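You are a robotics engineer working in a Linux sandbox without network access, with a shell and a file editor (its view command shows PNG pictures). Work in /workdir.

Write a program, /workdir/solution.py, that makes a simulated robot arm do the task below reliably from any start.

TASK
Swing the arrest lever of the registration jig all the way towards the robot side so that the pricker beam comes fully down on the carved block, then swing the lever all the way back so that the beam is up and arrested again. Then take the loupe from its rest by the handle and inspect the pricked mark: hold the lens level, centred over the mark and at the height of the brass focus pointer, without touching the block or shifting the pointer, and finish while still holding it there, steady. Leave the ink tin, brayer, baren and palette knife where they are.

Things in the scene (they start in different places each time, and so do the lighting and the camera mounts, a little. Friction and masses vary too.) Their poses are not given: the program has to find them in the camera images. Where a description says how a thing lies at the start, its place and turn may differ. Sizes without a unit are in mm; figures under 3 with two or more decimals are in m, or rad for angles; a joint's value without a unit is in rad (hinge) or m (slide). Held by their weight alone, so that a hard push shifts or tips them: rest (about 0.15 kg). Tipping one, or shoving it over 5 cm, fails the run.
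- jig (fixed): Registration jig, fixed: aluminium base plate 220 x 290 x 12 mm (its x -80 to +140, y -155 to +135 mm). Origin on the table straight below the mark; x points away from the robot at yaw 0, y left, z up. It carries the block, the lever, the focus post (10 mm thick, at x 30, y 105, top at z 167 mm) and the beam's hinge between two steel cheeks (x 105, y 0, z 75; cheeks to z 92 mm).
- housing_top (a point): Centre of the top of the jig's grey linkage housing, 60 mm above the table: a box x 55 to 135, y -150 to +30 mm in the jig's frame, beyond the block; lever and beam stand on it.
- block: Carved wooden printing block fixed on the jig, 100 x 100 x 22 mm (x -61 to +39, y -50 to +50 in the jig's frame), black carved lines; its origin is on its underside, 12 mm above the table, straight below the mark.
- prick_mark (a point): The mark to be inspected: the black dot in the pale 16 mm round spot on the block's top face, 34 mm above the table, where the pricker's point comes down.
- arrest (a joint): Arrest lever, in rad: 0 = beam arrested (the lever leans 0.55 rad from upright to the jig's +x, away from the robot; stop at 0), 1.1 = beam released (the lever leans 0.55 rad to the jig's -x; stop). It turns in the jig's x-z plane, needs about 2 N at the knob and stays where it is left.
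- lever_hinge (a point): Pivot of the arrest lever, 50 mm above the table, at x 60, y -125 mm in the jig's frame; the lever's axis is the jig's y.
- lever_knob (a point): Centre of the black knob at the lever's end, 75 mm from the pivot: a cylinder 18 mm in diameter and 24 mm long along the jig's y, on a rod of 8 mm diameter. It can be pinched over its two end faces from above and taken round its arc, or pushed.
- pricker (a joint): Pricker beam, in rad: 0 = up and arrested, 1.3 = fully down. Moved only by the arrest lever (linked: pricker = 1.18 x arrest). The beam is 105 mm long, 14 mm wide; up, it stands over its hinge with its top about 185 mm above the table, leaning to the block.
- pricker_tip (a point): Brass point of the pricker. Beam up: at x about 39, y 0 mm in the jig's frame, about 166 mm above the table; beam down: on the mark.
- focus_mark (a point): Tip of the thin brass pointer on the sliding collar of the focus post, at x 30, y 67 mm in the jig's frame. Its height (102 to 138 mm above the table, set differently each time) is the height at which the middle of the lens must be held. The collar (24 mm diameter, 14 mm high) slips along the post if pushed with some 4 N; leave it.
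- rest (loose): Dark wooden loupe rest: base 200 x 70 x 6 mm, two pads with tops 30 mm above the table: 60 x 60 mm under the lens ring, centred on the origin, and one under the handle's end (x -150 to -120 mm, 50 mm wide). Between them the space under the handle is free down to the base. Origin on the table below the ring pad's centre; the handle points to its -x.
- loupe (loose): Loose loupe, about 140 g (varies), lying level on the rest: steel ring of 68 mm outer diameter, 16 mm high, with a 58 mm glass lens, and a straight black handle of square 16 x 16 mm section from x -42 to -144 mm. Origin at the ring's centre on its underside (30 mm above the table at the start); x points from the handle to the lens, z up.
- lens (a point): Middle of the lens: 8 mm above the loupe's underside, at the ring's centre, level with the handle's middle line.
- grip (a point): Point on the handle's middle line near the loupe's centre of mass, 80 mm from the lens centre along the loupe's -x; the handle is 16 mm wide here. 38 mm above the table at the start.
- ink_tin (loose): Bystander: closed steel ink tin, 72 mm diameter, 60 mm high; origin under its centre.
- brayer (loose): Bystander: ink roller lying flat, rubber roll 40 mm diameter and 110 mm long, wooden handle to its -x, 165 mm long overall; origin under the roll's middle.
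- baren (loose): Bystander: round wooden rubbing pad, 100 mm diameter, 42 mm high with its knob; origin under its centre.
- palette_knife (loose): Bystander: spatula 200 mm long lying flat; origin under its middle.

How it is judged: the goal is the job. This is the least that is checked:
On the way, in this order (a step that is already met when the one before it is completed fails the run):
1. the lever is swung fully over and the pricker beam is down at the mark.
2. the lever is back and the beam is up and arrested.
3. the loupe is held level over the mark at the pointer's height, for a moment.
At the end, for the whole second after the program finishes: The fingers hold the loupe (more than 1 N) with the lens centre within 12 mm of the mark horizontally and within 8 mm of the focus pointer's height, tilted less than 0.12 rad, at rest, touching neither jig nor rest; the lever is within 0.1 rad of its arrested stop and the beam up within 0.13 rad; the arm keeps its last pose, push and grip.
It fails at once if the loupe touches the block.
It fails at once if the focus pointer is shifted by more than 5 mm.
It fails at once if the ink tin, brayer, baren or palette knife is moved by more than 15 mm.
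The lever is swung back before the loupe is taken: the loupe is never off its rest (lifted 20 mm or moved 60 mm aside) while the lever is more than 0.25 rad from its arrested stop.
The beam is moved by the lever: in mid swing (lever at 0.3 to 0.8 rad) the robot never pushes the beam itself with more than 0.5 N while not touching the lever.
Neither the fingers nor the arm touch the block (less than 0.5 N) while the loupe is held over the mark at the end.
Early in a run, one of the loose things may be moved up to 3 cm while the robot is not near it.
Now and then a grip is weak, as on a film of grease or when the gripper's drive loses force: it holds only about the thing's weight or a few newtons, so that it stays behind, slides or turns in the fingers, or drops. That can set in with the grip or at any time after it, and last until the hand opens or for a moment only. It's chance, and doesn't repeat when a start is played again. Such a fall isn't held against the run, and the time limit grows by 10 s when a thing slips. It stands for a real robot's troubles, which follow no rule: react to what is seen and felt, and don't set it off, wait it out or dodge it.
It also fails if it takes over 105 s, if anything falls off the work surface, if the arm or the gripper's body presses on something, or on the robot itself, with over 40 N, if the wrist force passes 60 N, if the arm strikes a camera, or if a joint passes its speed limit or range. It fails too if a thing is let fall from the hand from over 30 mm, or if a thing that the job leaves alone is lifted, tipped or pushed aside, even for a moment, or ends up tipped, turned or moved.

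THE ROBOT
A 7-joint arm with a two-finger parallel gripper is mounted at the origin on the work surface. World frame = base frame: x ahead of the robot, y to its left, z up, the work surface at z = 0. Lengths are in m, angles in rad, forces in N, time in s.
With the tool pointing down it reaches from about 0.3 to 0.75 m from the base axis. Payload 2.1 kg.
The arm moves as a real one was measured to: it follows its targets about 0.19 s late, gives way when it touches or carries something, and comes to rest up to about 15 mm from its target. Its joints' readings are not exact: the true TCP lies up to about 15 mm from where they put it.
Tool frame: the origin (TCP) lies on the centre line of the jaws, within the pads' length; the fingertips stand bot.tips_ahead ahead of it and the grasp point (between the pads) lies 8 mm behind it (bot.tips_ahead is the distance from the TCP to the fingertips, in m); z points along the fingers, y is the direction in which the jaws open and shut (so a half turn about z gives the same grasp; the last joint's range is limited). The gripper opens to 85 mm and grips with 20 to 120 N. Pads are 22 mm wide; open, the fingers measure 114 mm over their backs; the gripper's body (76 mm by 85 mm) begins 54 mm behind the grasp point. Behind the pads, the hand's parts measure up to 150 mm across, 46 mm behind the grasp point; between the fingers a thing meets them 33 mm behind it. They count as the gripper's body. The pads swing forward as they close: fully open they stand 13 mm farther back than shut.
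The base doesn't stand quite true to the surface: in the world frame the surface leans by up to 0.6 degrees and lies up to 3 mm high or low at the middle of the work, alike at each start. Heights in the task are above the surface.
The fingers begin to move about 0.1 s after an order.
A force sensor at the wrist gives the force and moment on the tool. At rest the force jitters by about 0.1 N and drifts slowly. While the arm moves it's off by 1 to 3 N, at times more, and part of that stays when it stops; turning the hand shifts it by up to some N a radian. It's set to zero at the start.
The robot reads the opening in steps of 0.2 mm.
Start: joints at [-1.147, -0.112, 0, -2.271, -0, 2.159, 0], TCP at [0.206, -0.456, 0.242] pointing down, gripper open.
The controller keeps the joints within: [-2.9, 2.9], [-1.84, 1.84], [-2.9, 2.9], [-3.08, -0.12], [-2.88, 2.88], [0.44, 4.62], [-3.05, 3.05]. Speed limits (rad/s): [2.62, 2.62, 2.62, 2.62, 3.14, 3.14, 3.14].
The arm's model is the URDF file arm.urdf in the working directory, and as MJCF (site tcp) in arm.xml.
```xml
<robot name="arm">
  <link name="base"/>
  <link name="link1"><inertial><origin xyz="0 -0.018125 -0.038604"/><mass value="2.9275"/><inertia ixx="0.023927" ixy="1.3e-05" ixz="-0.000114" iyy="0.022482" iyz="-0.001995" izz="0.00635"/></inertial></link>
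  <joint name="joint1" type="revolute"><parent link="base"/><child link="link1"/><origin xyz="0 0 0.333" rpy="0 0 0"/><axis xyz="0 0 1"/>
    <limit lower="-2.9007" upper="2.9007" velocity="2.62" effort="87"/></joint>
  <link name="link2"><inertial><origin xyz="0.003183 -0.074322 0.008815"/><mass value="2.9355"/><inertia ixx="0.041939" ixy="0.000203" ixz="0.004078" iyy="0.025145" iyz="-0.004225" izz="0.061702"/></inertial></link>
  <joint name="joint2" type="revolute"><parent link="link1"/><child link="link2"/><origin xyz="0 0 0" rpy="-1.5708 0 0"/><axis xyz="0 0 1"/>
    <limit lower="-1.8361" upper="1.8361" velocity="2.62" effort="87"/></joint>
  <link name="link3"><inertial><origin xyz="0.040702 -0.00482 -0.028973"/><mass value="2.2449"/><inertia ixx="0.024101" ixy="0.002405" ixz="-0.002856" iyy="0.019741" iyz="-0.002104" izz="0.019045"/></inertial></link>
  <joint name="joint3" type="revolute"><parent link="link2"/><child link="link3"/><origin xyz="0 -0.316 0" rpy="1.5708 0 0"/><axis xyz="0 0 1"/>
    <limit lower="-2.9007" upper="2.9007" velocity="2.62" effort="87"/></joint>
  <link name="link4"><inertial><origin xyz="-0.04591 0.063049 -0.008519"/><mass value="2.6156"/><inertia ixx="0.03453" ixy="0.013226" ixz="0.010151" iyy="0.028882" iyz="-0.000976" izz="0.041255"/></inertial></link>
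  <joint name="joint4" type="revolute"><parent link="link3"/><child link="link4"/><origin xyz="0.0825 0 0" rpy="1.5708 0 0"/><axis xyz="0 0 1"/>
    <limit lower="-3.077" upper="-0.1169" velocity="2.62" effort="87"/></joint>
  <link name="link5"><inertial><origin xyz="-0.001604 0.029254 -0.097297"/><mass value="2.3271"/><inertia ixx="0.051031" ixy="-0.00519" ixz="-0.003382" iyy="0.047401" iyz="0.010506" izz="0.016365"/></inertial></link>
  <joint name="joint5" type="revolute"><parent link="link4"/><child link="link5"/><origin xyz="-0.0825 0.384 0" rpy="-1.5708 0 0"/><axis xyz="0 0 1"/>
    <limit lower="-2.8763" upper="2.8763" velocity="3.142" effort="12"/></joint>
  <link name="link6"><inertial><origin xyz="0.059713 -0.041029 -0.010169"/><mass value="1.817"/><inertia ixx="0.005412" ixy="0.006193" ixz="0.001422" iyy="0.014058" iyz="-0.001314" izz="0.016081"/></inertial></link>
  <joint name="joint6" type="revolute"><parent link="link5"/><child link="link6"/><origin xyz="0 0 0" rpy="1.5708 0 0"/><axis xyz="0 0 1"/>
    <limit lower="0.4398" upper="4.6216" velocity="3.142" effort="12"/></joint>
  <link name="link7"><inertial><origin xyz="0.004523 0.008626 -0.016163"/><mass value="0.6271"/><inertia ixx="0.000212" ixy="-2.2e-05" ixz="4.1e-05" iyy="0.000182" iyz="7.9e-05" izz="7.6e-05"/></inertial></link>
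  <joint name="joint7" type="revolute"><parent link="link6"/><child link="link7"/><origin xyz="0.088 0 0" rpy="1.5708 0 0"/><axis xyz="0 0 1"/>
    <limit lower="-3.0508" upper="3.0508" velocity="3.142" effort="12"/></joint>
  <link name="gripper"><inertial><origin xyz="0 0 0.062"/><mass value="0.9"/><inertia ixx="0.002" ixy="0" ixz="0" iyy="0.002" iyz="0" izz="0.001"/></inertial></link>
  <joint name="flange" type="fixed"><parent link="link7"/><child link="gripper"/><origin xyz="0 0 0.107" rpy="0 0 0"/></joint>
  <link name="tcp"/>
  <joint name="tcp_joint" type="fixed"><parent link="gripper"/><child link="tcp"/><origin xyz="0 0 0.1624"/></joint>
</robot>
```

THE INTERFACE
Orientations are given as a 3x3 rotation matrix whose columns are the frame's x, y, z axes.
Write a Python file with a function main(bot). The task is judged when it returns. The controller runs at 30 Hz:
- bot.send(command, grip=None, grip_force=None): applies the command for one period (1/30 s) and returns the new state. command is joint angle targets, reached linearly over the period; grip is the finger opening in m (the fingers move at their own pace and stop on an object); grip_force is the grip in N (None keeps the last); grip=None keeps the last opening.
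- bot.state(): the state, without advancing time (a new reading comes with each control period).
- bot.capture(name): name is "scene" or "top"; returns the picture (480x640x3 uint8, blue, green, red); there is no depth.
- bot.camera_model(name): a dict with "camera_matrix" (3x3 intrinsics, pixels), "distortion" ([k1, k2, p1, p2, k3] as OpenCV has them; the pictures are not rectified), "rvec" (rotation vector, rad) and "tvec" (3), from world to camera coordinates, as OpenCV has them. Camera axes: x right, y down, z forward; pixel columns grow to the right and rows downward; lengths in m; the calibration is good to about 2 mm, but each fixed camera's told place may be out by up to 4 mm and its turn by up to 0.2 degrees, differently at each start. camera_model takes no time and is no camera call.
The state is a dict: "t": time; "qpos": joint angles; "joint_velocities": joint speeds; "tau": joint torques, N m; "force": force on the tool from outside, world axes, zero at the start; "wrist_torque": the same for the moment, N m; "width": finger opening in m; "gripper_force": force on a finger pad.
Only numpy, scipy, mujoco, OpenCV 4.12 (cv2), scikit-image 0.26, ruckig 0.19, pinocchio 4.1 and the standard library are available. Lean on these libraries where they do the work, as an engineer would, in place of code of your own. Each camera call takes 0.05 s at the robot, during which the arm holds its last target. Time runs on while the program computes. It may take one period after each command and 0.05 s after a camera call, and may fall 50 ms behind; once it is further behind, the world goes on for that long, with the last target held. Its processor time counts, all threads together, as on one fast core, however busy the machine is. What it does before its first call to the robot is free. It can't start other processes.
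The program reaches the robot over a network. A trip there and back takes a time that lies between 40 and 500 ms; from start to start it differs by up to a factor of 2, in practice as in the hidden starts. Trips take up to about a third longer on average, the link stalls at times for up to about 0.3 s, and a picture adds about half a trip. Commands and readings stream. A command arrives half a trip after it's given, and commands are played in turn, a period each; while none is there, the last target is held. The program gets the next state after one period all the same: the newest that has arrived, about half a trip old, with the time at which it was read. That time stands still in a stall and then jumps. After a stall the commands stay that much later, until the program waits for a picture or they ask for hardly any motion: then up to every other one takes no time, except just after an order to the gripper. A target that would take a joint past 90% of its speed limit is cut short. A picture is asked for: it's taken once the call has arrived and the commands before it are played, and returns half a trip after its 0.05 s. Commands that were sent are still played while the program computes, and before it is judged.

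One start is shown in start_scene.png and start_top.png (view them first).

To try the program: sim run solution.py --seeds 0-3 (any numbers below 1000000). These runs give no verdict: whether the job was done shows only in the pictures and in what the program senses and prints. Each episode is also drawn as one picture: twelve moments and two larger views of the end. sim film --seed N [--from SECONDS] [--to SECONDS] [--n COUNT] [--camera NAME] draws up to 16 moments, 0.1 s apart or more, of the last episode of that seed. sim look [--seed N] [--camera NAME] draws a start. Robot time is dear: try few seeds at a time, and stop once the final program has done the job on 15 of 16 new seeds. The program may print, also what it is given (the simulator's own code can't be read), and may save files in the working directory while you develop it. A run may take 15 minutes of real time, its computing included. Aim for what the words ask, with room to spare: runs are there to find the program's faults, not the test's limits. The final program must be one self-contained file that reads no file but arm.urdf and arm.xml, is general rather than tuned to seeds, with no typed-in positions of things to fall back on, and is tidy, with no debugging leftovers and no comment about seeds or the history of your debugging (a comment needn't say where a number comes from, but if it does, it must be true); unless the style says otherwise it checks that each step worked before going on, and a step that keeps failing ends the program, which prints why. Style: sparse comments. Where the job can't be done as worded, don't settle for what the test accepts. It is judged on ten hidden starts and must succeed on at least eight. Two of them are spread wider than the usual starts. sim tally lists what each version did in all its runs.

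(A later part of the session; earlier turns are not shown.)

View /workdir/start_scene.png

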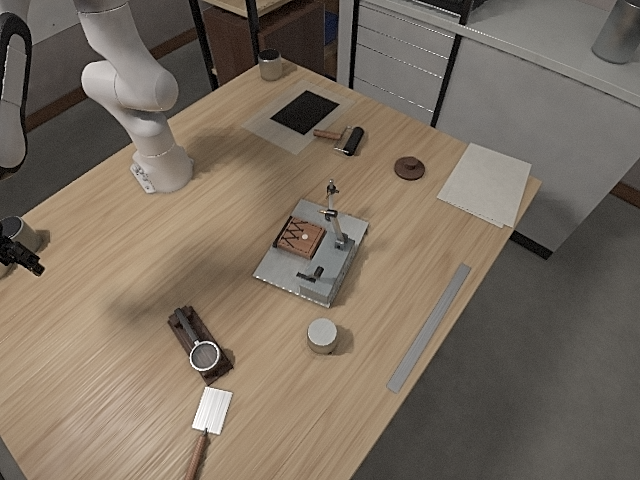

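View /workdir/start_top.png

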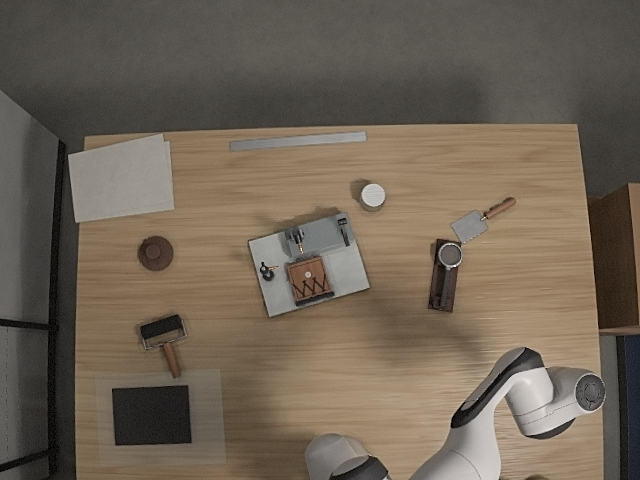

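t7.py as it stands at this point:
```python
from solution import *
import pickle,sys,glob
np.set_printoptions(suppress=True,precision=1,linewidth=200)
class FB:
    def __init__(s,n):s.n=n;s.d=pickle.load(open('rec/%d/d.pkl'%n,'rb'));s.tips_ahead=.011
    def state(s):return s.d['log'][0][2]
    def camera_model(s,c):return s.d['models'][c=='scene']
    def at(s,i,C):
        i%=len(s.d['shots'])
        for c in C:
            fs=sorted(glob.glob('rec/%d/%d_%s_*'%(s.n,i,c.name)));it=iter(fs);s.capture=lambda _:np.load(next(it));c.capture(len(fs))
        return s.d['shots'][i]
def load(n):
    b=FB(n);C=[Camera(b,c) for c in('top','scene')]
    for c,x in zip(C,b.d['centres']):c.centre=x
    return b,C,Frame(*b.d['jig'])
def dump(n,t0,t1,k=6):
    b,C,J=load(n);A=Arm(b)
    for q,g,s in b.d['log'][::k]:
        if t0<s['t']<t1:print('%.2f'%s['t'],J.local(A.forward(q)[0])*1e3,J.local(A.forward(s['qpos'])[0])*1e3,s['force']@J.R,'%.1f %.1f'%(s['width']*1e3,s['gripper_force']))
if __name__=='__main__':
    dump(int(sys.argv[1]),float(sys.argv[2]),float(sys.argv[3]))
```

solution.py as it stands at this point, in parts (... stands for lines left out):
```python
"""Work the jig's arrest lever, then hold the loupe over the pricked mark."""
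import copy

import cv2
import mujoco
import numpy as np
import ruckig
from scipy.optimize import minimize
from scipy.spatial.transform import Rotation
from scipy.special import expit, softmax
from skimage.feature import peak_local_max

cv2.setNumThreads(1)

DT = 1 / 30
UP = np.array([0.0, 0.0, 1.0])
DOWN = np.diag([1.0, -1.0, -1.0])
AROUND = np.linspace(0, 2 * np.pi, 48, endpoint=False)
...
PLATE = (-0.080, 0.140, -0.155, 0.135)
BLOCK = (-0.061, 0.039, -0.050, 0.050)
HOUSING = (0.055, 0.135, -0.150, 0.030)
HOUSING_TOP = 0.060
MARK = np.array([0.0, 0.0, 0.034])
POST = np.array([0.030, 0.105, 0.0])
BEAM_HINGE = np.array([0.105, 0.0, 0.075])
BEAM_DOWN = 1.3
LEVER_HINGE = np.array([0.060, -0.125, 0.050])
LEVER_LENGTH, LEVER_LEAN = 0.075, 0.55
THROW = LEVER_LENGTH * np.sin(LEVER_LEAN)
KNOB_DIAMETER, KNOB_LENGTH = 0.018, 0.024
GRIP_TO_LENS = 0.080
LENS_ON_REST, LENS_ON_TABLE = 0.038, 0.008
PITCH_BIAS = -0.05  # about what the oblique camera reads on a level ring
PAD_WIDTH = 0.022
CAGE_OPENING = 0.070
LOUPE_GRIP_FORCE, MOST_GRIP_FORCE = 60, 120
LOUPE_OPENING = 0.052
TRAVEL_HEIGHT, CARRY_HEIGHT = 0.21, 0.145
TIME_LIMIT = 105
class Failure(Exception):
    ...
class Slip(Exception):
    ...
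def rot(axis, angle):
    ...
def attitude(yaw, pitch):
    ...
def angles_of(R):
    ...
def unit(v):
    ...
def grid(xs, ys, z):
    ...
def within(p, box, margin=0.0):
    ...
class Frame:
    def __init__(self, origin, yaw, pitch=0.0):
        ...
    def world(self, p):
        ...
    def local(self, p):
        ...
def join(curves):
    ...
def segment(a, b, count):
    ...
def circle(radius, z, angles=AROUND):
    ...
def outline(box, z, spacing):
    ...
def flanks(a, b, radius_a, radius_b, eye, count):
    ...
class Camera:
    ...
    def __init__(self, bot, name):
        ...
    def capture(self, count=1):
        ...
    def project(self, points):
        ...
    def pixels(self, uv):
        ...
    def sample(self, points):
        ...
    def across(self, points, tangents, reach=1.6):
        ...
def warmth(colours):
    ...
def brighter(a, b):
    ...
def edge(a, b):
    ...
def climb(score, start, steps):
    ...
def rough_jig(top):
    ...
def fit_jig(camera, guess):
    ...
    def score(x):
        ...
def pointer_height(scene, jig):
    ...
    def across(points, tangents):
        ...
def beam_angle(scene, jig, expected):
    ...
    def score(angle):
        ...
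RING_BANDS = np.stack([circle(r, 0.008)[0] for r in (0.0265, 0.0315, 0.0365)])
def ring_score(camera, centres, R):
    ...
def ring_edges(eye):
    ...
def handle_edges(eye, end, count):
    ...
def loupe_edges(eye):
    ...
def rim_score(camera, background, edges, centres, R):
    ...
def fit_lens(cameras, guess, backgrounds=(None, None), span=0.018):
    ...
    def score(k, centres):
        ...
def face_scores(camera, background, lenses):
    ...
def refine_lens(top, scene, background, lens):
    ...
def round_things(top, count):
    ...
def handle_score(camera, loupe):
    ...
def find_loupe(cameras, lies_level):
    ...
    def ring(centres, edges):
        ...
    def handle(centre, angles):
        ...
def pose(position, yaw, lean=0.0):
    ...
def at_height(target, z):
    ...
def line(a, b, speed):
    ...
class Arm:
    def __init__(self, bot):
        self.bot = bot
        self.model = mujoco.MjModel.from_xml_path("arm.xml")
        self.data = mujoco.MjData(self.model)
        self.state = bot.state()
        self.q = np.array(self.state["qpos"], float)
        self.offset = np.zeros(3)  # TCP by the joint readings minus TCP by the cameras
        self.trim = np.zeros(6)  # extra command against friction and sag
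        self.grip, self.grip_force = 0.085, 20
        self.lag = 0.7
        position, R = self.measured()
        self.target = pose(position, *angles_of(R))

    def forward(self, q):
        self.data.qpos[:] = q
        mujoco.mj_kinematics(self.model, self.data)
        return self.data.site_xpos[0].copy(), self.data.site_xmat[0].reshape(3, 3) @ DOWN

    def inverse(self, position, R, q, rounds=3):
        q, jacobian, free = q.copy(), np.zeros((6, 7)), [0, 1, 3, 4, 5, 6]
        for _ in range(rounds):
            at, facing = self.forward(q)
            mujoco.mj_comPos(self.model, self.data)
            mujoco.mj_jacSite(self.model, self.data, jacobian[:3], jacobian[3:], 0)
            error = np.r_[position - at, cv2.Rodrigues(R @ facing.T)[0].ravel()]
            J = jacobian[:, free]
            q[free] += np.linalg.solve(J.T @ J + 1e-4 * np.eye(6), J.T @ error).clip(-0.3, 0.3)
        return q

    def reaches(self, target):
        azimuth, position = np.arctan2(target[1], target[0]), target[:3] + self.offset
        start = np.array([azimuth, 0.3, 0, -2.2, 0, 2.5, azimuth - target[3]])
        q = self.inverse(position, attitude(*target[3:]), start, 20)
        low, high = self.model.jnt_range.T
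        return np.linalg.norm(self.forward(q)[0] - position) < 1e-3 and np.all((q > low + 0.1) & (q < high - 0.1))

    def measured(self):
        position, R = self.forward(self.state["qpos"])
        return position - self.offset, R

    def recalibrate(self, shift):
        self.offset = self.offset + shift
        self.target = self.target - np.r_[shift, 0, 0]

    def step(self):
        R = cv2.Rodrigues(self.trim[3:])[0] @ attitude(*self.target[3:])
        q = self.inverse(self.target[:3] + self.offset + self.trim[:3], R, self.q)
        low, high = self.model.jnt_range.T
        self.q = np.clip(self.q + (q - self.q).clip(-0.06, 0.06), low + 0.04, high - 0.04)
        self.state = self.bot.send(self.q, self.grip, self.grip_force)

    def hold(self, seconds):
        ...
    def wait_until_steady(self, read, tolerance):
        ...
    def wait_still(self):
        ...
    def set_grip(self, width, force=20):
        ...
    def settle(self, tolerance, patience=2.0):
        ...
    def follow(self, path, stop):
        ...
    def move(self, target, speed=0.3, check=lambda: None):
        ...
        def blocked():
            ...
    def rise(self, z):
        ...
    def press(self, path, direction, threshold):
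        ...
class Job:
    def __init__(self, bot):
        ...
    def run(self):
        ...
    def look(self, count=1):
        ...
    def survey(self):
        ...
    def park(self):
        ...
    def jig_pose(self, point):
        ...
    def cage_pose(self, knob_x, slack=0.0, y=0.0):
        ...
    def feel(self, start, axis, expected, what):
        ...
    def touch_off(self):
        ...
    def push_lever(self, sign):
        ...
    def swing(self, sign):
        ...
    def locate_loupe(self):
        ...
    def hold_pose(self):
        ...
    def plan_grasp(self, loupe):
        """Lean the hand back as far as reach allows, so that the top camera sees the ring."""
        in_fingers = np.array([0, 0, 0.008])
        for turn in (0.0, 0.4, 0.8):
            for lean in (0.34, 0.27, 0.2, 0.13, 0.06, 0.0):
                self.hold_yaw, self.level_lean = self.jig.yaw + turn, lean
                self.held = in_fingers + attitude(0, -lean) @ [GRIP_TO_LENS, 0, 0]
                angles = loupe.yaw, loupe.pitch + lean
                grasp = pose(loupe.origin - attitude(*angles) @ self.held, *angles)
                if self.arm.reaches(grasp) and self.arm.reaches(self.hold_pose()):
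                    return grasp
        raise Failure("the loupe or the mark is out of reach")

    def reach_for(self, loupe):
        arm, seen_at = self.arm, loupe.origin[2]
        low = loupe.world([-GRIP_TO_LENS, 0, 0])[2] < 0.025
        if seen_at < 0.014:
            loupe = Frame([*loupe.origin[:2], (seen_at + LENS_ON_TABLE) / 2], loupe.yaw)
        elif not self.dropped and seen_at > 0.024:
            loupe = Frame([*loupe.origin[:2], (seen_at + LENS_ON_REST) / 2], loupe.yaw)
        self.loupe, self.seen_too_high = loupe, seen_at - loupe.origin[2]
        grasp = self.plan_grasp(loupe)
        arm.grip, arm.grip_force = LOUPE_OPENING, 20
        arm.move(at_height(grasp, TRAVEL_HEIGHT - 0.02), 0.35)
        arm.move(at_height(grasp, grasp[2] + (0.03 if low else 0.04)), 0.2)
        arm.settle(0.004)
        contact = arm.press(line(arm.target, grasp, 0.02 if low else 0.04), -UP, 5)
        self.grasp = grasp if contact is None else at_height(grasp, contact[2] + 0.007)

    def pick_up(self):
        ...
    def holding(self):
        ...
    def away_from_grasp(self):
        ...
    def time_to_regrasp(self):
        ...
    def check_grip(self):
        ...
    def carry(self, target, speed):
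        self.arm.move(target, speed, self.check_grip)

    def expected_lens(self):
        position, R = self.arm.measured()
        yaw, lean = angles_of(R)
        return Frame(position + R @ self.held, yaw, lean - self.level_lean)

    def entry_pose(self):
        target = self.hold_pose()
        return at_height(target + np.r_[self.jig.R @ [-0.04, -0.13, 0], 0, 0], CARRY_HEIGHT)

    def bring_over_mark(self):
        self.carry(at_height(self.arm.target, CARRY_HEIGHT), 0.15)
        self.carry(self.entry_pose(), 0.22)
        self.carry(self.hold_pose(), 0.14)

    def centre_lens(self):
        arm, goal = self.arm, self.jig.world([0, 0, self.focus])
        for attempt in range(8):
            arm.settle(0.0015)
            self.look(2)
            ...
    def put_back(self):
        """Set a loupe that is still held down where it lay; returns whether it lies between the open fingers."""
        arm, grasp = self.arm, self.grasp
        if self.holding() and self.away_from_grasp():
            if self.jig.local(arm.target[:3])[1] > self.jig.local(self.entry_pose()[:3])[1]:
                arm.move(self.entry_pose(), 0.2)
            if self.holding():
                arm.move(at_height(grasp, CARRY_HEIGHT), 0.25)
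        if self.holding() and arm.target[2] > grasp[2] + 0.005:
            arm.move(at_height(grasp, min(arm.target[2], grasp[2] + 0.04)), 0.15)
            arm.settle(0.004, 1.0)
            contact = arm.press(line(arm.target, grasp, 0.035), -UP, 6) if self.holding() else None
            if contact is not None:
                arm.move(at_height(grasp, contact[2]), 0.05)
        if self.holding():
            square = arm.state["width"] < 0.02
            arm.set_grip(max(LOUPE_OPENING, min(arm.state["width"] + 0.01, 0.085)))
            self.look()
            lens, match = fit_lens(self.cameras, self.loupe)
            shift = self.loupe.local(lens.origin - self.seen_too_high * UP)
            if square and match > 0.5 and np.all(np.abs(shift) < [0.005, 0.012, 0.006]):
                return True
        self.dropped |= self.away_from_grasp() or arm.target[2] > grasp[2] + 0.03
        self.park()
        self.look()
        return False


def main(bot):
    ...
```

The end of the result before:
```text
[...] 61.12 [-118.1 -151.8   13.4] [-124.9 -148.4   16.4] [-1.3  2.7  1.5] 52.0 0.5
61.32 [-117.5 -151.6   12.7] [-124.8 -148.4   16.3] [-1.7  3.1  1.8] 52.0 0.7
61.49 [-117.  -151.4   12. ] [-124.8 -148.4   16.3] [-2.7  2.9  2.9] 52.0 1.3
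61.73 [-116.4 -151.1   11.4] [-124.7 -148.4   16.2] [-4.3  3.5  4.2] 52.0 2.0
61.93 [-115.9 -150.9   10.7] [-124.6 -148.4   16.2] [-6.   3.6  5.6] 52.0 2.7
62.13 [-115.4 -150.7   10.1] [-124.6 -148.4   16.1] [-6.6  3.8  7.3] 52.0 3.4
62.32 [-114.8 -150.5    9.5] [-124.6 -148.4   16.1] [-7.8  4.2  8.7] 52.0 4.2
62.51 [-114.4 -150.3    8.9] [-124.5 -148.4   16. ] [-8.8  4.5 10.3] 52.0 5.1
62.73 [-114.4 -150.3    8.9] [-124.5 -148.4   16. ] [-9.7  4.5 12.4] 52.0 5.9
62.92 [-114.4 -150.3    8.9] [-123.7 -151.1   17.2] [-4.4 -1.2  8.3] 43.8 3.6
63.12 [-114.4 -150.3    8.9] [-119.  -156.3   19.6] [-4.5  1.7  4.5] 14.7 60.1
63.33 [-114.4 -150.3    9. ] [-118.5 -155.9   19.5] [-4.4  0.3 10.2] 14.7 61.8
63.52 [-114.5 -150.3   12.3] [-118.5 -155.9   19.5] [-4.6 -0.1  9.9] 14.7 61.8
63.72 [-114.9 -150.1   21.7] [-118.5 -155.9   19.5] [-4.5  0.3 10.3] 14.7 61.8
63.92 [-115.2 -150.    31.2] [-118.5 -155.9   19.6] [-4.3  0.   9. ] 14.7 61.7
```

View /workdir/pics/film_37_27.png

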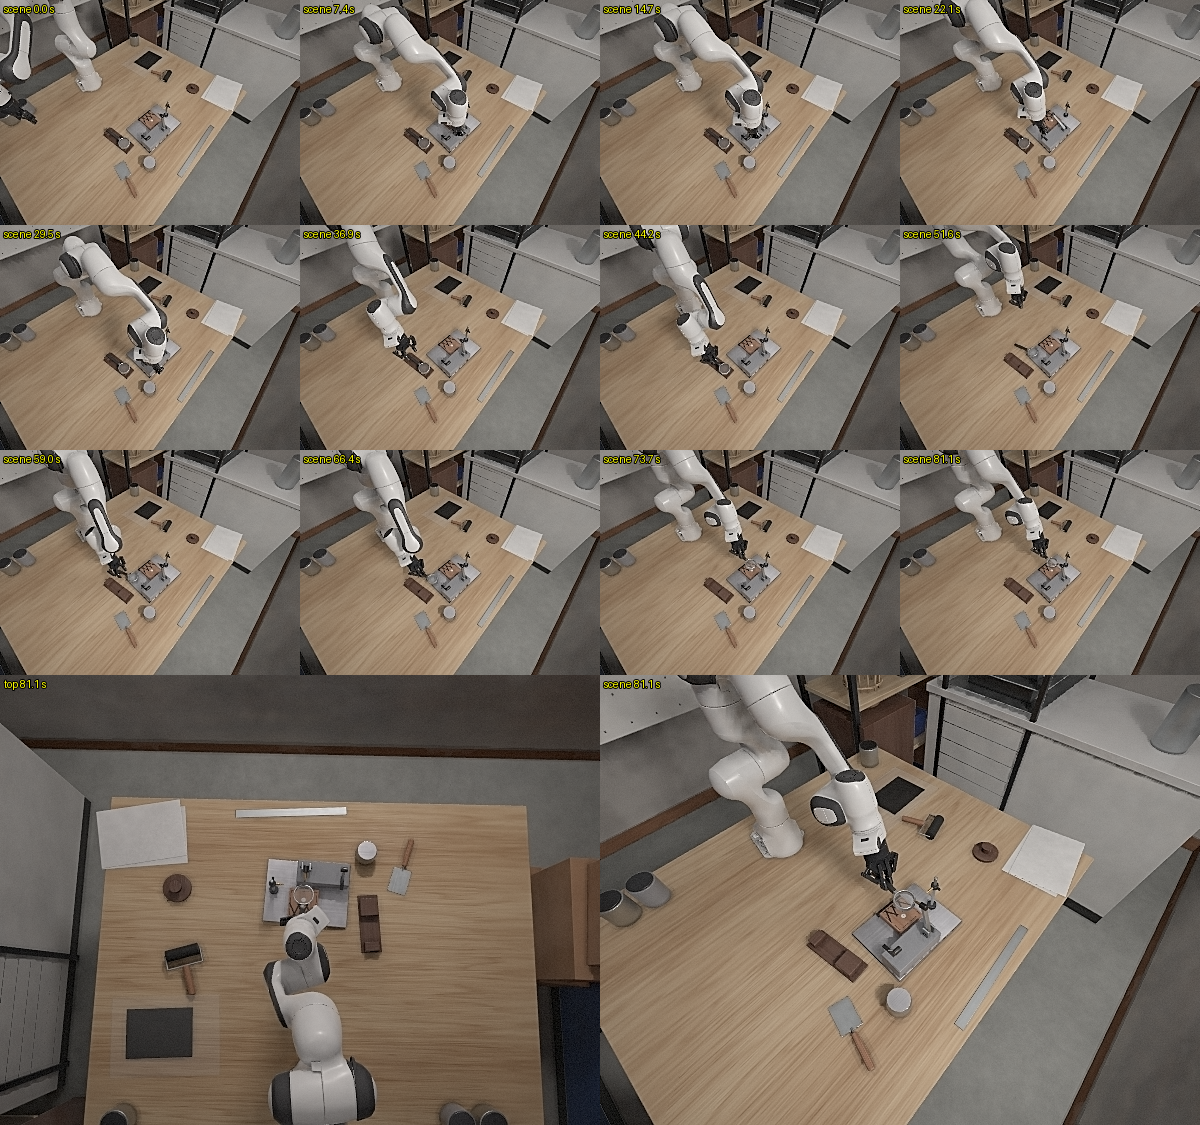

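```bash
cd /workdir; python - <<'E'
s=open('solution.py').read()
def rep(a,b):
    global s
    assert s.count(a)==1,(s.count(a),a)
    s=s.replace(a,b)
rep("""        contact = arm.press(line(arm.target, grasp, 0.02 if low else 0.04), -UP, 5)
        self.grasp = grasp if contact is None else at_height(grasp, contact[2] + 0.007)
""","""        # Near the table, feel for it, so that the pads have room to swing forward as they close.
        path = line(arm.target, at_height(grasp, grasp[2] - 0.014), 0.02) if low else line(arm.target, grasp, 0.04)
        contact = arm.press(path, -UP, 5)
        self.grasp = grasp if contact is None else at_height(grasp, max(grasp[2], contact[2] + 0.006))
""")
rep("""            q[free] += np.linalg.solve(J.T @ J + 1e-4 * np.eye(6), J.T @ error).clip(-0.3, 0.3)
""","""            q[free] += np.linalg.solve(J.T @ J + 1e-4 * np.eye(6), J.T @ error).clip(-0.3, 0.3)
            q[3] = min(q[3], -0.6)  # short of a straight elbow
""")
open('solution.py','w').write(s)
E
python - <<'E'
from t7 import *
import itertools
b=FB(5)
class Ideal:
    tips_ahead=.011
    def __init__(s):s.st=dict(b.state());s.Q=[]
    def state(s):return s.st
    def camera_model(s,c):return b.camera_model(c)
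    def send(s,q,g,f):s.Q.append(q);s.st=dict(s.st,qpos=q,t=s.st['t']+DT,force=np.zeros(3));return s.st
for x,y,yaw in [(.62,.0,0),(.61,.22,.4),(.6,-.08,-.45),(.37,0,0),(.37,.05,.4),(.36,.25,-.4),(.39,-.05,-.4)]:
    r=Ideal();j=Job(r);j.jig=Frame([x,y,0],yaw);j.focus=.102;a=j.arm;a.offset=np.array([.008,-.008,.009])
    a.move(j.jig_pose([.08,-.086,.21]),.35);e1=np.linalg.norm(a.measured()[0]-a.target[:3])
    a.move(j.cage_pose(-THROW-.03,-.032));a.move(j.cage_pose(THROW+.025,.032),.05);e2=np.linalg.norm(a.measured()[0]-a.target[:3]);j.park()
    out=[]
    for lx,ly,lyaw in [(.42,-.2,1.0),(.42,-.2,-1.),(.66,-.42,-1.),(.66,-.42,1.),(.42,-.45,0)]:
        try:g=j.plan_grasp(Frame([lx,ly,.036],lyaw))
        except Failure:out.append('X');continue
        worst=0
        for t in (at_height(g,.19),g,at_height(g,CARRY_HEIGHT),j.entry_pose(),j.hold_pose()):
            for a.target in line(a.target,t,.22):a.step();worst=max(worst,np.linalg.norm(a.measured()[0]-a.target[:3]))
        out.append('%.2f/%.1f/%.0fmm'%(j.level_lean,j.hold_yaw-yaw,worst*1e3));j.park()
    Q=np.array(r.Q);print((x,y,yaw),'%.1f %.1f'%(e1*1e3,e2*1e3),out,'vmax %.2f q4min %.2f'%(np.abs(np.diff(Q,axis=0)).max()*30,Q[:,3].min()))
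E
cat > weak.py <<'E'
_cl=Job.check_grip
_done=[]
def _c(self):
    if not _done and self.away_from_grasp() and self.jig.local(self.arm.target[:3])[1]>-0.01:
        _done.append(1);raise Slip('TEST forced put-back')
    _cl(self)
Job.check_grip=_c
E
cat solution.py hook.py weak.py > devweak.py; sim run devweak.py --seeds 28
```

```text
(0.62, 0.0, 0) 0.0 0.0 ['0.34/0.0/0mm', '0.34/0.0/0mm', '0.34/0.0/0mm', '0.20/0.0/120mm', '0.34/0.0/0mm'] vmax 1.80 q4min -2.85
(0.61, 0.22, 0.4) 0.0 29.1 ['0.34/0.0/0mm', '0.34/0.0/0mm', '0.34/0.0/0mm', '0.20/0.0/120mm', '0.34/0.0/0mm'] vmax 1.80 q4min -2.85
(0.6, -0.08, -0.45) 0.0 0.0 ['0.34/0.0/0mm', '0.34/0.0/0mm', '0.34/0.0/0mm', '0.20/0.0/120mm', '0.34/0.0/0mm'] vmax 1.80 q4min -2.85
(0.37, 0, 0) 0.0 0.0 ['0.06/0.8/0mm', '0.06/0.8/0mm', '0.06/0.8/0mm', '0.06/0.8/73mm', '0.06/0.8/0mm'] vmax 1.80 q4min -2.97
(0.37, 0.05, 0.4) 0.0 0.0 ['0.00/0.4/0mm', '0.00/0.4/0mm', '0.00/0.4/0mm', '0.00/0.4/55mm', '0.00/0.4/0mm'] vmax 1.80 q4min -2.96
(0.36, 0.25, -0.4) 0.0 0.0 ['0.34/0.0/225mm', '0.34/0.0/113mm', '0.34/0.0/102mm', '0.20/0.0/120mm', '0.34/0.0/241mm'] vmax 1.80 q4min -3.04
(0.39, -0.05, -0.4) 0.0 0.0 ['0.00/0.0/17mm', '0.00/0.0/17mm', '0.00/0.0/17mm', '0.00/0.0/55mm', '0.00/0.0/17mm'] vmax 1.80 q4min -3.04
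seed 28: ran (78.1 s, 0.96 s of it while the program computed)
  peaks (forces smoothed over 0.04 s; joint_speed as a share of its limit): {'wrist_N': 11.6, 'joint_speed': 0.45}
  printed:
    mark at [0.543 0.265], pointer at 119.0 mm
      cal [ 0.  -0.  10.4] t 9.0
      cal [-2.3 -8.5 -0. ] t 14.7
      cal [ 4.6 -1.3 -0. ] t 21.9
    24 s: lever at its stop, beam seen at 1.28 rad
      cal [ 3.7 -1.  -0. ] t 27.8
    33 s: lever at its stop, beam seen at 0.00 rad
      loupe [ 0.425 -0.313  0.04 ] -0.39 0.00 match 0.69
      grasp [ 0.354 -0.283  0.032 -0.392  0.34 ] t 33.3 lag 0.54
      fit [ 0.2 -1.   0.8] 0.62
    49 s: TEST forced put-back; taking it again
      fit [0.8 1.3 0.9] 0.64
      fit [ 0.6 -0.5  1. ] 0.65
      fit [-1.4 -9.  -4.8] 0.36
        refined dz -0.3 pitch 0.022
      fit [ 0.2 -0.8  0.1] 0.40
        refined dz -0.0 pitch 0.027
    77 s: lens held [ 0.7 -1.2  0.5] mm from its goal
    rec 15
seed 28 drawn, picture: /workdir/pics/film_38_28.png
1 run
```

```bash
cd /workdir; python - <<'E'
s=open('solution.py').read()
def rep(a,b):
    global s
    assert s.count(a)==1,(s.count(a),a)
    s=s.replace(a,b)
def between(a,b,new):
    global s
    i=s.index(a);j=s.index(b,i);s=s[:i]+new+s[j:]
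between("    def inverse","    def measured",'''    def inverse(self, position, R, q, rounds=3):
        """Bounded Newton steps with joint 3 held; out of reach, attitude gives way before position."""
        q, jacobian, free = q.copy(), np.zeros((6, 7)), [0, 1, 3, 4, 5, 6]
        weights = np.repeat([1.0, 0.2], 3)
        for _ in range(rounds):
            at, facing = self.forward(q)
            mujoco.mj_comPos(self.model, self.data)
            mujoco.mj_jacSite(self.model, self.data, jacobian[:3], jacobian[3:], 0)
            error = np.r_[position - at, cv2.Rodrigues(R @ facing.T)[0].ravel()]
            damped = np.vstack([weights[:, None] * jacobian[:, free], 0.005 * np.eye(6)])
            bounds = (self.low - q)[free].clip(-0.3), (self.high - q)[free].clip(None, 0.3)
            q[free] += lsq_linear(damped, np.r_[weights * error, np.zeros(6)], bounds, "bvls").x
        return q

    def reaches(self, target):
        azimuth, position = np.arctan2(target[1], target[0]), target[:3] + self.offset
        start = np.clip([azimuth, 0.3, 0, -2.2, 0, 2.5, azimuth - target[3]], self.low, self.high)
        q = self.inverse(position, attitude(*target[3:]), start, 10)
        return np.linalg.norm(self.forward(q)[0] - position) < 1e-3 and np.all((q > self.low + 0.05) & (q < self.high - 0.05))

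''')
rep("""        low, high = self.model.jnt_range.T
        self.q = np.clip(self.q + (q - self.q).clip(-0.06, 0.06), low + 0.04, high - 0.04)
""","""        self.q = self.q + (q - self.q) / max(1.0, np.abs(q - self.q).max() / 0.06)
""")
rep("""        self.state = bot.state()
""","""        self.low, self.high = (self.model.jnt_range + [0.05, -0.05]).T
        self.high[3] = -0.6  # short of a straight elbow
        self.state = bot.state()
""")
rep("import minimize","import lsq_linear, minimize")
rep("[-0.04, -0.13, 0]","[-0.025, -0.125, 0]")
rep("""                if self.arm.reaches(grasp) and self.arm.reaches(self.hold_pose()):
""","""                route = [self.hold_pose(), grasp, *np.linspace(self.entry_pose(), at_height(grasp, CARRY_HEIGHT), 4)]
                if all(self.arm.reaches(point) for point in route):
""")
rep("for turn in (0.0, 0.4, 0.8):","for turn in (0.0, 0.4, 0.8, 1.1):")
open('solution.py','w').write(s)
E
cat > t15.py <<'E'
from t7 import *
import time
b=FB(5)
class Ideal:
    tips_ahead=.011
    def __init__(s):s.st=dict(b.state());s.Q=[]
    def state(s):return s.st
    def camera_model(s,c):return b.camera_model(c)
    def send(s,q,g,f):s.Q.append(q);s.st=dict(s.st,qpos=q,t=s.st['t']+DT,force=np.zeros(3));return s.st
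for x,y,yaw in [(.62,.0,0),(.61,.22,.4),(.6,-.08,-.45),(.37,0,0),(.37,.05,.4),(.36,.25,-.4),(.39,-.05,-.4),(.39,.15,-.4),(.42,.1,-.3),(.397,.161,-.07)]:
    r=Ideal();j=Job(r);j.jig=Frame([x,y,0],yaw);j.focus=.102;a=j.arm;a.offset=np.array([.008,-.008,.009])
    t=time.time();a.move(j.jig_pose([.08,-.086,.21]),.35);dt=(time.time()-t)/len(r.Q);e1=np.linalg.norm(a.measured()[0]-a.target[:3])
    a.move(j.cage_pose(-THROW-.03,-.032));a.move(j.cage_pose(THROW+.025,.032),.05);e2=np.linalg.norm(a.measured()[0]-a.target[:3]);j.park()
    out=[];tp=0
    for lx,ly,lyaw in [(.42,-.2,1.0),(.42,-.2,-1.),(.66,-.42,-1.),(.64,-.38,.9),(.42,-.45,0)]:
        t=time.time()
        try:g=j.plan_grasp(Frame([lx,ly,.036],lyaw))
        except Failure:out.append('X');continue
        worst=0;tp=max(tp,time.time()-t)
        for t in (at_height(g,.19),g,at_height(g,CARRY_HEIGHT),j.entry_pose(),j.hold_pose()):
            for a.target in line(a.target,t,.22):a.step();worst=max(worst,np.linalg.norm(a.measured()[0]-a.target[:3]))
        out.append('%.2f/%.1f/%.0fmm'%(j.level_lean,j.hold_yaw-yaw,worst*1e3));j.park()
    Q=np.array(r.Q);print((x,y,yaw),'%.1f %.1f'%(e1*1e3,e2*1e3),*out,'v %.2f q4 %.2f step %.1fms plan %.2fs'%(np.abs(np.diff(Q,axis=0)).max()*30,Q[:,3].min(),dt*1e3,tp))
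E
OMP_NUM_THREADS=1 python t15.py
```

```text
(0.62, 0.0, 0) 0.0 0.0 0.34/0.0/1mm 0.34/0.0/3mm 0.34/0.0/0mm 0.34/0.0/0mm 0.34/0.0/0mm v 1.80 q4 -2.85 step 0.9ms plan 0.02s
(0.61, 0.22, 0.4) 0.0 7.6 0.34/0.0/0mm 0.34/0.0/0mm 0.34/0.0/0mm 0.34/0.0/0mm 0.34/0.0/0mm v 1.80 q4 -2.85 step 0.8ms plan 0.02s
(0.6, -0.08, -0.45) 0.0 0.0 0.34/0.0/7mm 0.34/0.0/0mm 0.34/0.0/0mm 0.34/0.0/11mm 0.34/0.0/0mm v 1.80 q4 -2.85 step 0.7ms plan 0.02s
(0.37, 0, 0) 0.0 0.0 0.06/0.8/0mm 0.06/0.8/0mm 0.06/0.8/0mm 0.06/0.8/0mm 0.06/0.8/0mm v 1.48 q4 -2.97 step 0.9ms plan 0.07s
(0.37, 0.05, 0.4) 0.0 0.0 0.00/0.4/0mm 0.00/0.4/0mm 0.00/0.4/0mm 0.00/0.4/0mm 0.00/0.4/0mm v 1.29 q4 -2.96 step 0.7ms plan 0.07s
(0.36, 0.25, -0.4) 0.0 0.0 X X X X X v 1.45 q4 -2.98 step 0.7ms plan 0.00s
(0.39, -0.05, -0.4) 0.0 0.0 0.06/0.8/0mm 0.06/0.8/0mm 0.06/0.8/0mm 0.06/0.8/0mm 0.06/0.8/0mm v 1.80 q4 -2.98 step 0.7ms plan 0.08s
(0.39, 0.15, -0.4) 0.0 0.0 X X X X X v 1.42 q4 -2.98 step 0.6ms plan 0.00s
(0.42, 0.1, -0.3) 0.0 0.0 0.00/0.8/0mm 0.00/0.8/0mm 0.00/0.8/0mm 0.00/0.8/0mm 0.00/0.8/0mm v 1.30 q4 -2.97 step 0.7ms plan 0.16s
(0.397, 0.161, -0.07) 0.0 0.0 0.00/0.8/0mm 0.00/0.8/0mm 0.00/0.8/0mm 0.00/0.8/0mm 0.00/0.8/0mm v 1.29 q4 -2.95 step 0.7ms plan 0.13s
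```

```bash
cd /workdir; python - <<'E'
s=open('solution.py').read()
def rep(a,b):
    global s
    assert s.count(a)==1,(s.count(a),a)
    s=s.replace(a,b)
def between(a,b,new):
    global s
    i=s.index(a);j=s.index(b,i);s=s[:i]+new+s[j:]
between("                route = [","                    return grasp","                if self.arm.reaches(self.hold_pose()) and self.arm.reaches(grasp):\n")
between("    def entry_pose","    def bring_over",'''    def entry_pose(self):
        """To the right of the block, and as far from the beam as reach allows."""
        for x in (-0.035, -0.01, 0.015, 0.04):
            entry = at_height(self.hold_pose() + np.r_[self.jig.R @ [x, -0.125, 0], 0, 0], CARRY_HEIGHT)
            if self.arm.reaches(entry):
                break
        return entry

''')
rep("(0.0, 0.4, 0.8, 1.1)","(0.0, 0.4, 0.8)")
rep("""            if self.jig.local(arm.target[:3])[1] > self.jig.local(self.entry_pose()[:3])[1]:
                arm.move(self.entry_pose(), 0.2)
""","""            entry = self.entry_pose()
            if (arm.target[:3] - entry[:3]) @ self.jig.R[:, 1] > 0:
                arm.move(entry, 0.2)
""")
open('solution.py','w').write(s)
t=open('t15.py').read()
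t=t.replace("worst=0;","worst=0;tilt=0;").replace("-a.target[:3]))\n        out","-a.target[:3]));tilt=max(tilt,abs(angles_of(a.measured()[1])[1]-a.target[4]))\n        out").replace("%.0fmm'%(j.level_lean,j.hold_yaw-yaw,worst*1e3)","%.0fmm/%.2f'%(j.level_lean,j.hold_yaw-yaw,worst*1e3,tilt)")
open('t15.py','w').write(t)
E
OMP_NUM_THREADS=1 python t15.py; sed -n '/^class Job/,$p' solution.py
```

```text
(0.62, 0.0, 0) 0.0 0.0 0.34/0.0/1mm/0.00 0.34/0.0/3mm/0.00 0.34/0.0/0mm/0.00 0.34/0.0/0mm/0.00 0.34/0.0/0mm/0.00 v 1.80 q4 -2.85 step 0.5ms plan 0.01s
(0.61, 0.22, 0.4) 0.0 7.6 0.34/0.0/0mm/0.00 0.34/0.0/0mm/0.00 0.34/0.0/0mm/0.00 0.34/0.0/0mm/0.00 0.34/0.0/0mm/0.00 v 1.80 q4 -2.85 step 0.6ms plan 0.01s
(0.6, -0.08, -0.45) 0.0 0.0 0.34/0.0/7mm/0.00 0.34/0.0/0mm/0.00 0.34/0.0/0mm/0.00 0.34/0.0/11mm/0.00 0.34/0.0/0mm/0.00 v 1.80 q4 -2.85 step 0.7ms plan 0.00s
(0.37, 0, 0) 0.0 0.0 0.06/0.8/0mm/0.00 0.06/0.8/0mm/0.00 0.06/0.8/0mm/0.00 0.06/0.8/0mm/0.00 0.06/0.8/0mm/0.00 v 1.48 q4 -2.97 step 0.7ms plan 0.03s
(0.37, 0.05, 0.4) 0.0 0.0 0.00/0.4/0mm/0.00 0.00/0.4/0mm/0.00 0.00/0.4/0mm/0.00 0.00/0.4/0mm/0.00 0.00/0.4/0mm/0.00 v 1.29 q4 -2.96 step 0.4ms plan 0.04s
(0.36, 0.25, -0.4) 0.0 0.0 0.34/0.0/52mm/0.16 0.34/0.0/9mm/0.03 0.34/0.0/6mm/0.02 0.34/0.0/15mm/0.07 0.34/0.0/25mm/0.17 v 1.80 q4 -3.03 step 0.4ms plan 0.01s
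(0.39, -0.05, -0.4) 0.0 0.0 0.00/0.0/0mm/0.00 0.00/0.0/0mm/0.00 0.00/0.0/0mm/0.00 0.00/0.0/0mm/0.00 0.00/0.0/0mm/0.00 v 1.53 q4 -2.96 step 0.4ms plan 0.02s
(0.39, 0.15, -0.4) 0.0 0.0 0.34/0.0/50mm/0.14 0.34/0.0/15mm/0.07 0.34/0.0/15mm/0.07 0.34/0.0/19mm/0.08 0.34/0.0/19mm/0.12 v 1.80 q4 -3.03 step 0.7ms plan 0.00s
(0.42, 0.1, -0.3) 0.0 0.0 0.34/0.0/30mm/0.06 0.34/0.0/8mm/0.05 0.34/0.0/8mm/0.05 0.34/0.0/9mm/0.05 0.34/0.0/8mm/0.05 v 1.80 q4 -3.03 step 0.3ms plan 0.00s
(0.397, 0.161, -0.07) 0.0 0.0 0.20/0.0/2mm/0.00 0.20/0.0/0mm/0.00 0.20/0.0/0mm/0.00 0.20/0.0/0mm/0.00 0.20/0.0/0mm/0.00 v 1.80 q4 -3.00 step 0.3ms plan 0.01s
class Job:
    def __init__(self, bot):
        self.tips_ahead = bot.tips_ahead
        self.arm = Arm(bot)
        self.home = self.arm.target
        self.top, self.scene = self.cameras = [Camera(bot, name) for name in ("top", "scene")]
        self.jig = self.focus = self.backgrounds = None
        self.loupe = self.seen_too_high = self.grasp = self.hold_yaw = None
        self.dropped = False
        self.held = None  # the lens in the hand's frame
        self.level_lean = None  # the hand's lean at which the loupe is level

    def run(self):
        self.survey()
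        self.touch_off()
        self.swing(-1)
        self.swing(1)
        in_place = False
        for _ in range(6):
            try:
                if not in_place:
                    self.reach_for(self.locate_loupe())
                self.pick_up()
                self.bring_over_mark()
                self.centre_lens()
                return
            except Slip as slip:
                print(f"{self.arm.state['t']:.0f} s: {slip}; taking it again")
                in_place = self.put_back()
        raise Failure("the loupe keeps slipping")

    def look(self, count=1):
        for camera in self.cameras:
            camera.capture(count)
        self.arm.step()

    def survey(self):
        for _ in range(3):
            start = self.arm.state["t"]
            self.look(2)
            self.arm.lag = float(np.clip((self.arm.state["t"] - start) / 4 + 0.2, 0.35, 0.9))
            guess, match = rough_jig(self.top)
            above, _ = fit_jig(self.top, guess)
            aslant, _ = fit_jig(self.scene, above)
            if match < 0.4 or abs(aslant[2] - above[2]) > 0.04:
                continue
            # Shift both cameras so that they agree on the mark.
            shift = np.r_[(aslant - above)[:2] / 2, 0]
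            self.top.centre = self.top.centre + shift
            self.scene.centre = self.scene.centre - shift
            self.jig = Frame(np.r_[above[:2], 0] + shift, above[2])
            self.focus, match = pointer_height(self.scene, self.jig)
            if match > 0.2:
                self.backgrounds = [copy.copy(camera) for camera in self.cameras]
                print(f"mark at {self.jig.origin[:2].round(3)}, pointer at {self.focus * 1000:.1f} mm")
                return
        raise Failure("the jig or its focus pointer was not found")

    def park(self):
        """Clear both cameras' view of the jig and of the table to its right."""
        self.arm.rise(TRAVEL_HEIGHT)
        self.arm.move(pose([0.34, 0.04, 0.23], 0.0), 0.35)
        self.arm.hold(0.3)

    # Lever

    def jig_pose(self, point):
        """Hand upright, jaws opening along the jig's x."""
        return pose(self.jig.world(point), self.jig.yaw - np.pi / 2)

    def cage_pose(self, knob_x, slack=0.0, y=0.0):
        rise = np.sqrt(LEVER_LENGTH ** 2 - min(abs(knob_x), THROW) ** 2)
        return self.jig_pose(LEVER_HINGE + [knob_x + slack, y, rise - 0.013])

    def feel(self, start, axis, expected, what):
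        """Probe along a jig axis, towards minus, and correct the arm's readings by the contact."""
        arm, direction = self.arm, self.jig.R[:, axis]
        for aside in (0.0, 0.01, -0.01):
            begin = np.add(start, [aside, 0, 0])
            end = np.where(np.arange(3) == axis, expected - 0.04, begin)
            arm.move(self.jig_pose(begin), 0.15)
            arm.settle(0.005, 1.0)
            contact = arm.press(line(arm.target, self.jig_pose(end), 0.016), -direction, 5)
            miss = np.inf if contact is None else self.jig.local(contact)[axis] - expected
            if abs(miss) < 0.024:
                return arm.recalibrate(miss * direction)
            arm.move(self.jig_pose(begin), 0.1)
        raise Failure(f"{what} was not felt")

    def touch_off(self):
        """Find the hand's true height and side offset, then put a finger on either side of the knob."""
        arm, x, y = self.arm, LEVER_HINGE[0] + THROW, -0.076
        on_housing = HOUSING_TOP + self.tips_ahead
        on_knob = (KNOB_LENGTH + PAD_WIDTH) / 2
        arm.grip = 0.012
        arm.move(self.jig_pose([x - 0.02, y - 0.01, TRAVEL_HEIGHT]), 0.35)
        arm.move(self.jig_pose([x, y, 0.17]))
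        self.feel([x, y, on_housing + 0.028], 2, on_housing, "the housing's top")
        self.feel([x, y, 0.114], 1, LEVER_HINGE[1] + on_knob, "the knob's end")
        arm.move(self.cage_pose(THROW, y=on_knob + 0.008), 0.1)
        arm.set_grip(CAGE_OPENING)
        arm.move(self.cage_pose(THROW), 0.06)
        arm.settle(0.004, 1.0)

    def push_lever(self, sign):
        """Push the knob round its arc; returns whether the stop was felt where it belongs."""
        arm, along = self.arm, self.jig.R[:, 0]
        slack = sign * (CAGE_OPENING - KNOB_DIAMETER) / 2
        lead = slack + sign * 0.006  # the arm yields under the push
        x = self.jig.local(arm.target[:3])[0] - LEVER_HINGE[0] - lead
        path, speed = [], 0.0
        while sign * x < THROW + 0.045:
            wanted = 0.05 if sign * x < THROW - 0.012 else 0.02
            speed += np.clip(wanted - speed, -0.005, 0.005)
            x += sign * speed * DT
            path.append(self.cage_pose(x, lead))
        contact = arm.press(path, sign * along, 8)
        # Near the stop the fingertip bears on the rod, a little before it would meet the knob.
        miss = self.jig.local(arm.measured()[0])[0] - LEVER_HINGE[0] - slack - sign * (THROW - 0.005)
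        stopped = contact is not None and abs(miss) < 0.022
        if stopped:
            arm.recalibrate(miss * along * (1.0 if sign < 0 else 0.5))
        arm.move(np.r_[arm.measured()[0][:2] - 0.4 * slack * along[:2], arm.target[2:]], 0.08)
        return stopped

    def swing(self, sign):
        arm, goal = self.arm, BEAM_DOWN if sign < 0 else 0.0
        for _ in range(3):
            stopped = self.push_lever(sign)
            if sign > 0:
                self.park()
            self.look()
            angle = beam_angle(self.scene, self.jig, goal)
            if stopped and abs(angle - goal) < 0.11:
                print(f"{arm.state['t']:.0f} s: lever at its stop, beam seen at {angle:.2f} rad")
                return
            cage = self.cage_pose(LEVER_LENGTH * np.sin(LEVER_LEAN * (1 - 2 * angle / BEAM_DOWN)))
            arm.rise(TRAVEL_HEIGHT)
            arm.move(at_height(cage, TRAVEL_HEIGHT))
            arm.move(at_height(cage, 0.155))
            arm.settle(0.003)
            arm.move(cage, 0.05)
            arm.wait_still()
        raise Failure("the lever does not reach its stop")

    # Loupe

    def locate_loupe(self):
        for attempt in range(3):
            if attempt:
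                self.arm.move(self.home, 0.35)
                self.arm.wait_still()
                self.look(2)
            loupe, match = find_loupe(self.cameras, not self.dropped)
            if match > 0.48:
                return loupe
        raise Failure("the loupe was not found")

    def hold_pose(self):
        R = attitude(self.hold_yaw, self.level_lean)
        return pose(self.jig.world([0, 0, self.focus]) - R @ self.held, self.hold_yaw, self.level_lean)

    def plan_grasp(self, loupe):
        """Lean the hand back as far as reach allows, so that the top camera sees the ring."""
        in_fingers = np.array([0, 0, 0.008])
        for turn in (0.0, 0.4, 0.8):
            for lean in (0.34, 0.27, 0.2, 0.13, 0.06, 0.0):
                self.hold_yaw, self.level_lean = self.jig.yaw + turn, lean
                self.held = in_fingers + attitude(0, -lean) @ [GRIP_TO_LENS, 0, 0]
                angles = loupe.yaw, loupe.pitch + lean
                grasp = pose(loupe.origin - attitude(*angles) @ self.held, *angles)
                if self.arm.reaches(self.hold_pose()) and self.arm.reaches(grasp):
                    return grasp
        raise Failure("the loupe or the mark is out of reach")

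    def reach_for(self, loupe):
        arm, seen_at = self.arm, loupe.origin[2]
        low = loupe.world([-GRIP_TO_LENS, 0, 0])[2] < 0.025
        if seen_at < 0.014:
            loupe = Frame([*loupe.origin[:2], (seen_at + LENS_ON_TABLE) / 2], loupe.yaw)
        elif not self.dropped and seen_at > 0.024:
            loupe = Frame([*loupe.origin[:2], (seen_at + LENS_ON_REST) / 2], loupe.yaw)
        self.loupe, self.seen_too_high = loupe, seen_at - loupe.origin[2]
        grasp = self.plan_grasp(loupe)
        arm.grip, arm.grip_force = LOUPE_OPENING, 20
        arm.move(at_height(grasp, TRAVEL_HEIGHT - 0.02), 0.35)
        arm.move(at_height(grasp, grasp[2] + (0.03 if low else 0.04)), 0.2)
        arm.settle(0.004)
        # Near the table, feel for it, so that the pads have room to swing forward as they close.
        path = line(arm.target, at_height(grasp, grasp[2] - 0.014), 0.02) if low else line(arm.target, grasp, 0.04)
        contact = arm.press(path, -UP, 5)
        self.grasp = grasp if contact is None else at_height(grasp, max(grasp[2], contact[2] + 0.006))

    def pick_up(self):
        arm = self.arm
        arm.move(self.grasp, 0.05)
        arm.settle(0.0025)
        arm.set_grip(0.0, LOUPE_GRIP_FORCE)
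        position, R = arm.measured()
        self.held = (self.loupe.origin - position) @ R * [1, 0, 1]
        self.level_lean = angles_of(R)[1] - self.loupe.pitch
        if not 0.012 < arm.state["width"] < 0.02:
            raise Slip("the handle is not between the pads")
        self.check_grip()
        self.carry(at_height(arm.target, arm.target[2] + 0.025), 0.06)
        arm.wait_still()
        self.look()
        self.check_grip()
        expected = self.expected_lens()
        lens, match = fit_lens(self.cameras, expected)
        sunk = abs(lens.origin[2] - self.seen_too_high - expected.origin[2])
        if (match < 0.33 or sunk > 0.01) and self.time_to_regrasp():
            raise Slip("the loupe did not rise with the hand")

    def holding(self):
        return self.arm.state["width"] > 0.01

    def away_from_grasp(self):
        return np.linalg.norm(self.arm.target[:2] - self.grasp[:2]) > 0.02

    def time_to_regrasp(self):
        return self.arm.state["t"] < TIME_LIMIT - (32 if self.away_from_grasp() else 23)

    def check_grip(self):
        if not self.holding():
            raise Slip("the loupe has left the fingers")
        if self.arm.state["gripper_force"] < 0.7 * LOUPE_GRIP_FORCE:
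            self.arm.grip_force = MOST_GRIP_FORCE
            if self.time_to_regrasp():
                raise Slip("the grip has gone weak")

    def carry(self, target, speed):
        self.arm.move(target, speed, self.check_grip)

    def expected_lens(self):
        position, R = self.arm.measured()
        yaw, lean = angles_of(R)
        return Frame(position + R @ self.held, yaw, lean - self.level_lean)

    def entry_pose(self):
        """To the right of the block, and as far from the beam as reach allows."""
        for x in (-0.035, -0.01, 0.015, 0.04):
            entry = at_height(self.hold_pose() + np.r_[self.jig.R @ [x, -0.125, 0], 0, 0], CARRY_HEIGHT)
            if self.arm.reaches(entry):
                break
        return entry

    def bring_over_mark(self):
        self.carry(at_height(self.arm.target, CARRY_HEIGHT), 0.15)
        self.carry(self.entry_pose(), 0.22)
        self.carry(self.hold_pose(), 0.14)

    def centre_lens(self):
        arm, goal = self.arm, self.jig.world([0, 0, self.focus])
        for attempt in range(8):
            arm.settle(0.0015)
            self.look(2)
            self.check_grip()
            expected = self.expected_lens()
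            lens, match = fit_lens(self.cameras, expected, self.backgrounds)
            lens = refine_lens(self.top, self.scene, self.backgrounds[1], lens)
            shift, turn = lens.origin - expected.origin, lens.pitch - expected.pitch
            # A turn in the fingers shows both in the ring's outline and in its height.
            slipped = abs(turn + shift[2] / GRIP_TO_LENS) / 2 > 0.085 or np.linalg.norm(shift) > 0.018
            if (slipped or match < 0.25) and self.time_to_regrasp():
                raise Slip("the loupe has moved in the fingers")
            steady = attempt > 0 and not slipped and match >= 0.25 and np.linalg.norm(shift) < 0.005
            self.held = self.held + shift @ arm.measured()[1] * (0.5 if steady else 1.0)
            self.level_lean -= turn if slipped else turn - np.clip(turn, -0.055, 0.055)
            lens = self.expected_lens()
            miss = lens.origin - goal
            allowed = 0.004 if arm.state["t"] > TIME_LIMIT - 10 else 0.0015 + 0.0005 * attempt
            if steady and np.linalg.norm(miss * [0.6, 0.6, 1]) < allowed and abs(lens.pitch) < 0.04:
                arm.hold(0.2)
                self.check_grip()
                print(f"{arm.state['t']:.0f} s: lens held {(miss * 1000).round(1)} mm from its goal")
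                return
            self.carry(self.hold_pose(), 0.04)
        raise Failure("the lens does not come to rest over the mark")

    def put_back(self):
        """Set a loupe that is still held down where it lay; returns whether it lies between the open fingers."""
        arm, grasp = self.arm, self.grasp
        if self.holding() and self.away_from_grasp():
            entry = self.entry_pose()
            if (arm.target[:3] - entry[:3]) @ self.jig.R[:, 1] > 0:
                arm.move(entry, 0.2)
            if self.holding():
                arm.move(at_height(grasp, CARRY_HEIGHT), 0.25)
        if self.holding() and arm.target[2] > grasp[2] + 0.005:
            arm.move(at_height(grasp, min(arm.target[2], grasp[2] + 0.04)), 0.15)
            arm.settle(0.004, 1.0)
            contact = arm.press(line(arm.target, grasp, 0.035), -UP, 6) if self.holding() else None
            if contact is not None:
                arm.move(at_height(grasp, contact[2]), 0.05)
        if self.holding():
            square = arm.state["width"] < 0.02
            arm.set_grip(max(LOUPE_OPENING, min(arm.state["width"] + 0.01, 0.085)))
            self.look()
            lens, match = fit_lens(self.cameras, self.loupe)
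            shift = self.loupe.local(lens.origin - self.seen_too_high * UP)
            if square and match > 0.5 and np.all(np.abs(shift) < [0.005, 0.012, 0.006]):
                return True
        self.dropped |= self.away_from_grasp() or arm.target[2] > grasp[2] + 0.03
        self.park()
        self.look()
        return False


def main(bot):
    try:
        Job(bot).run()
    except Failure as why:
        print("Stopped:", why)
```

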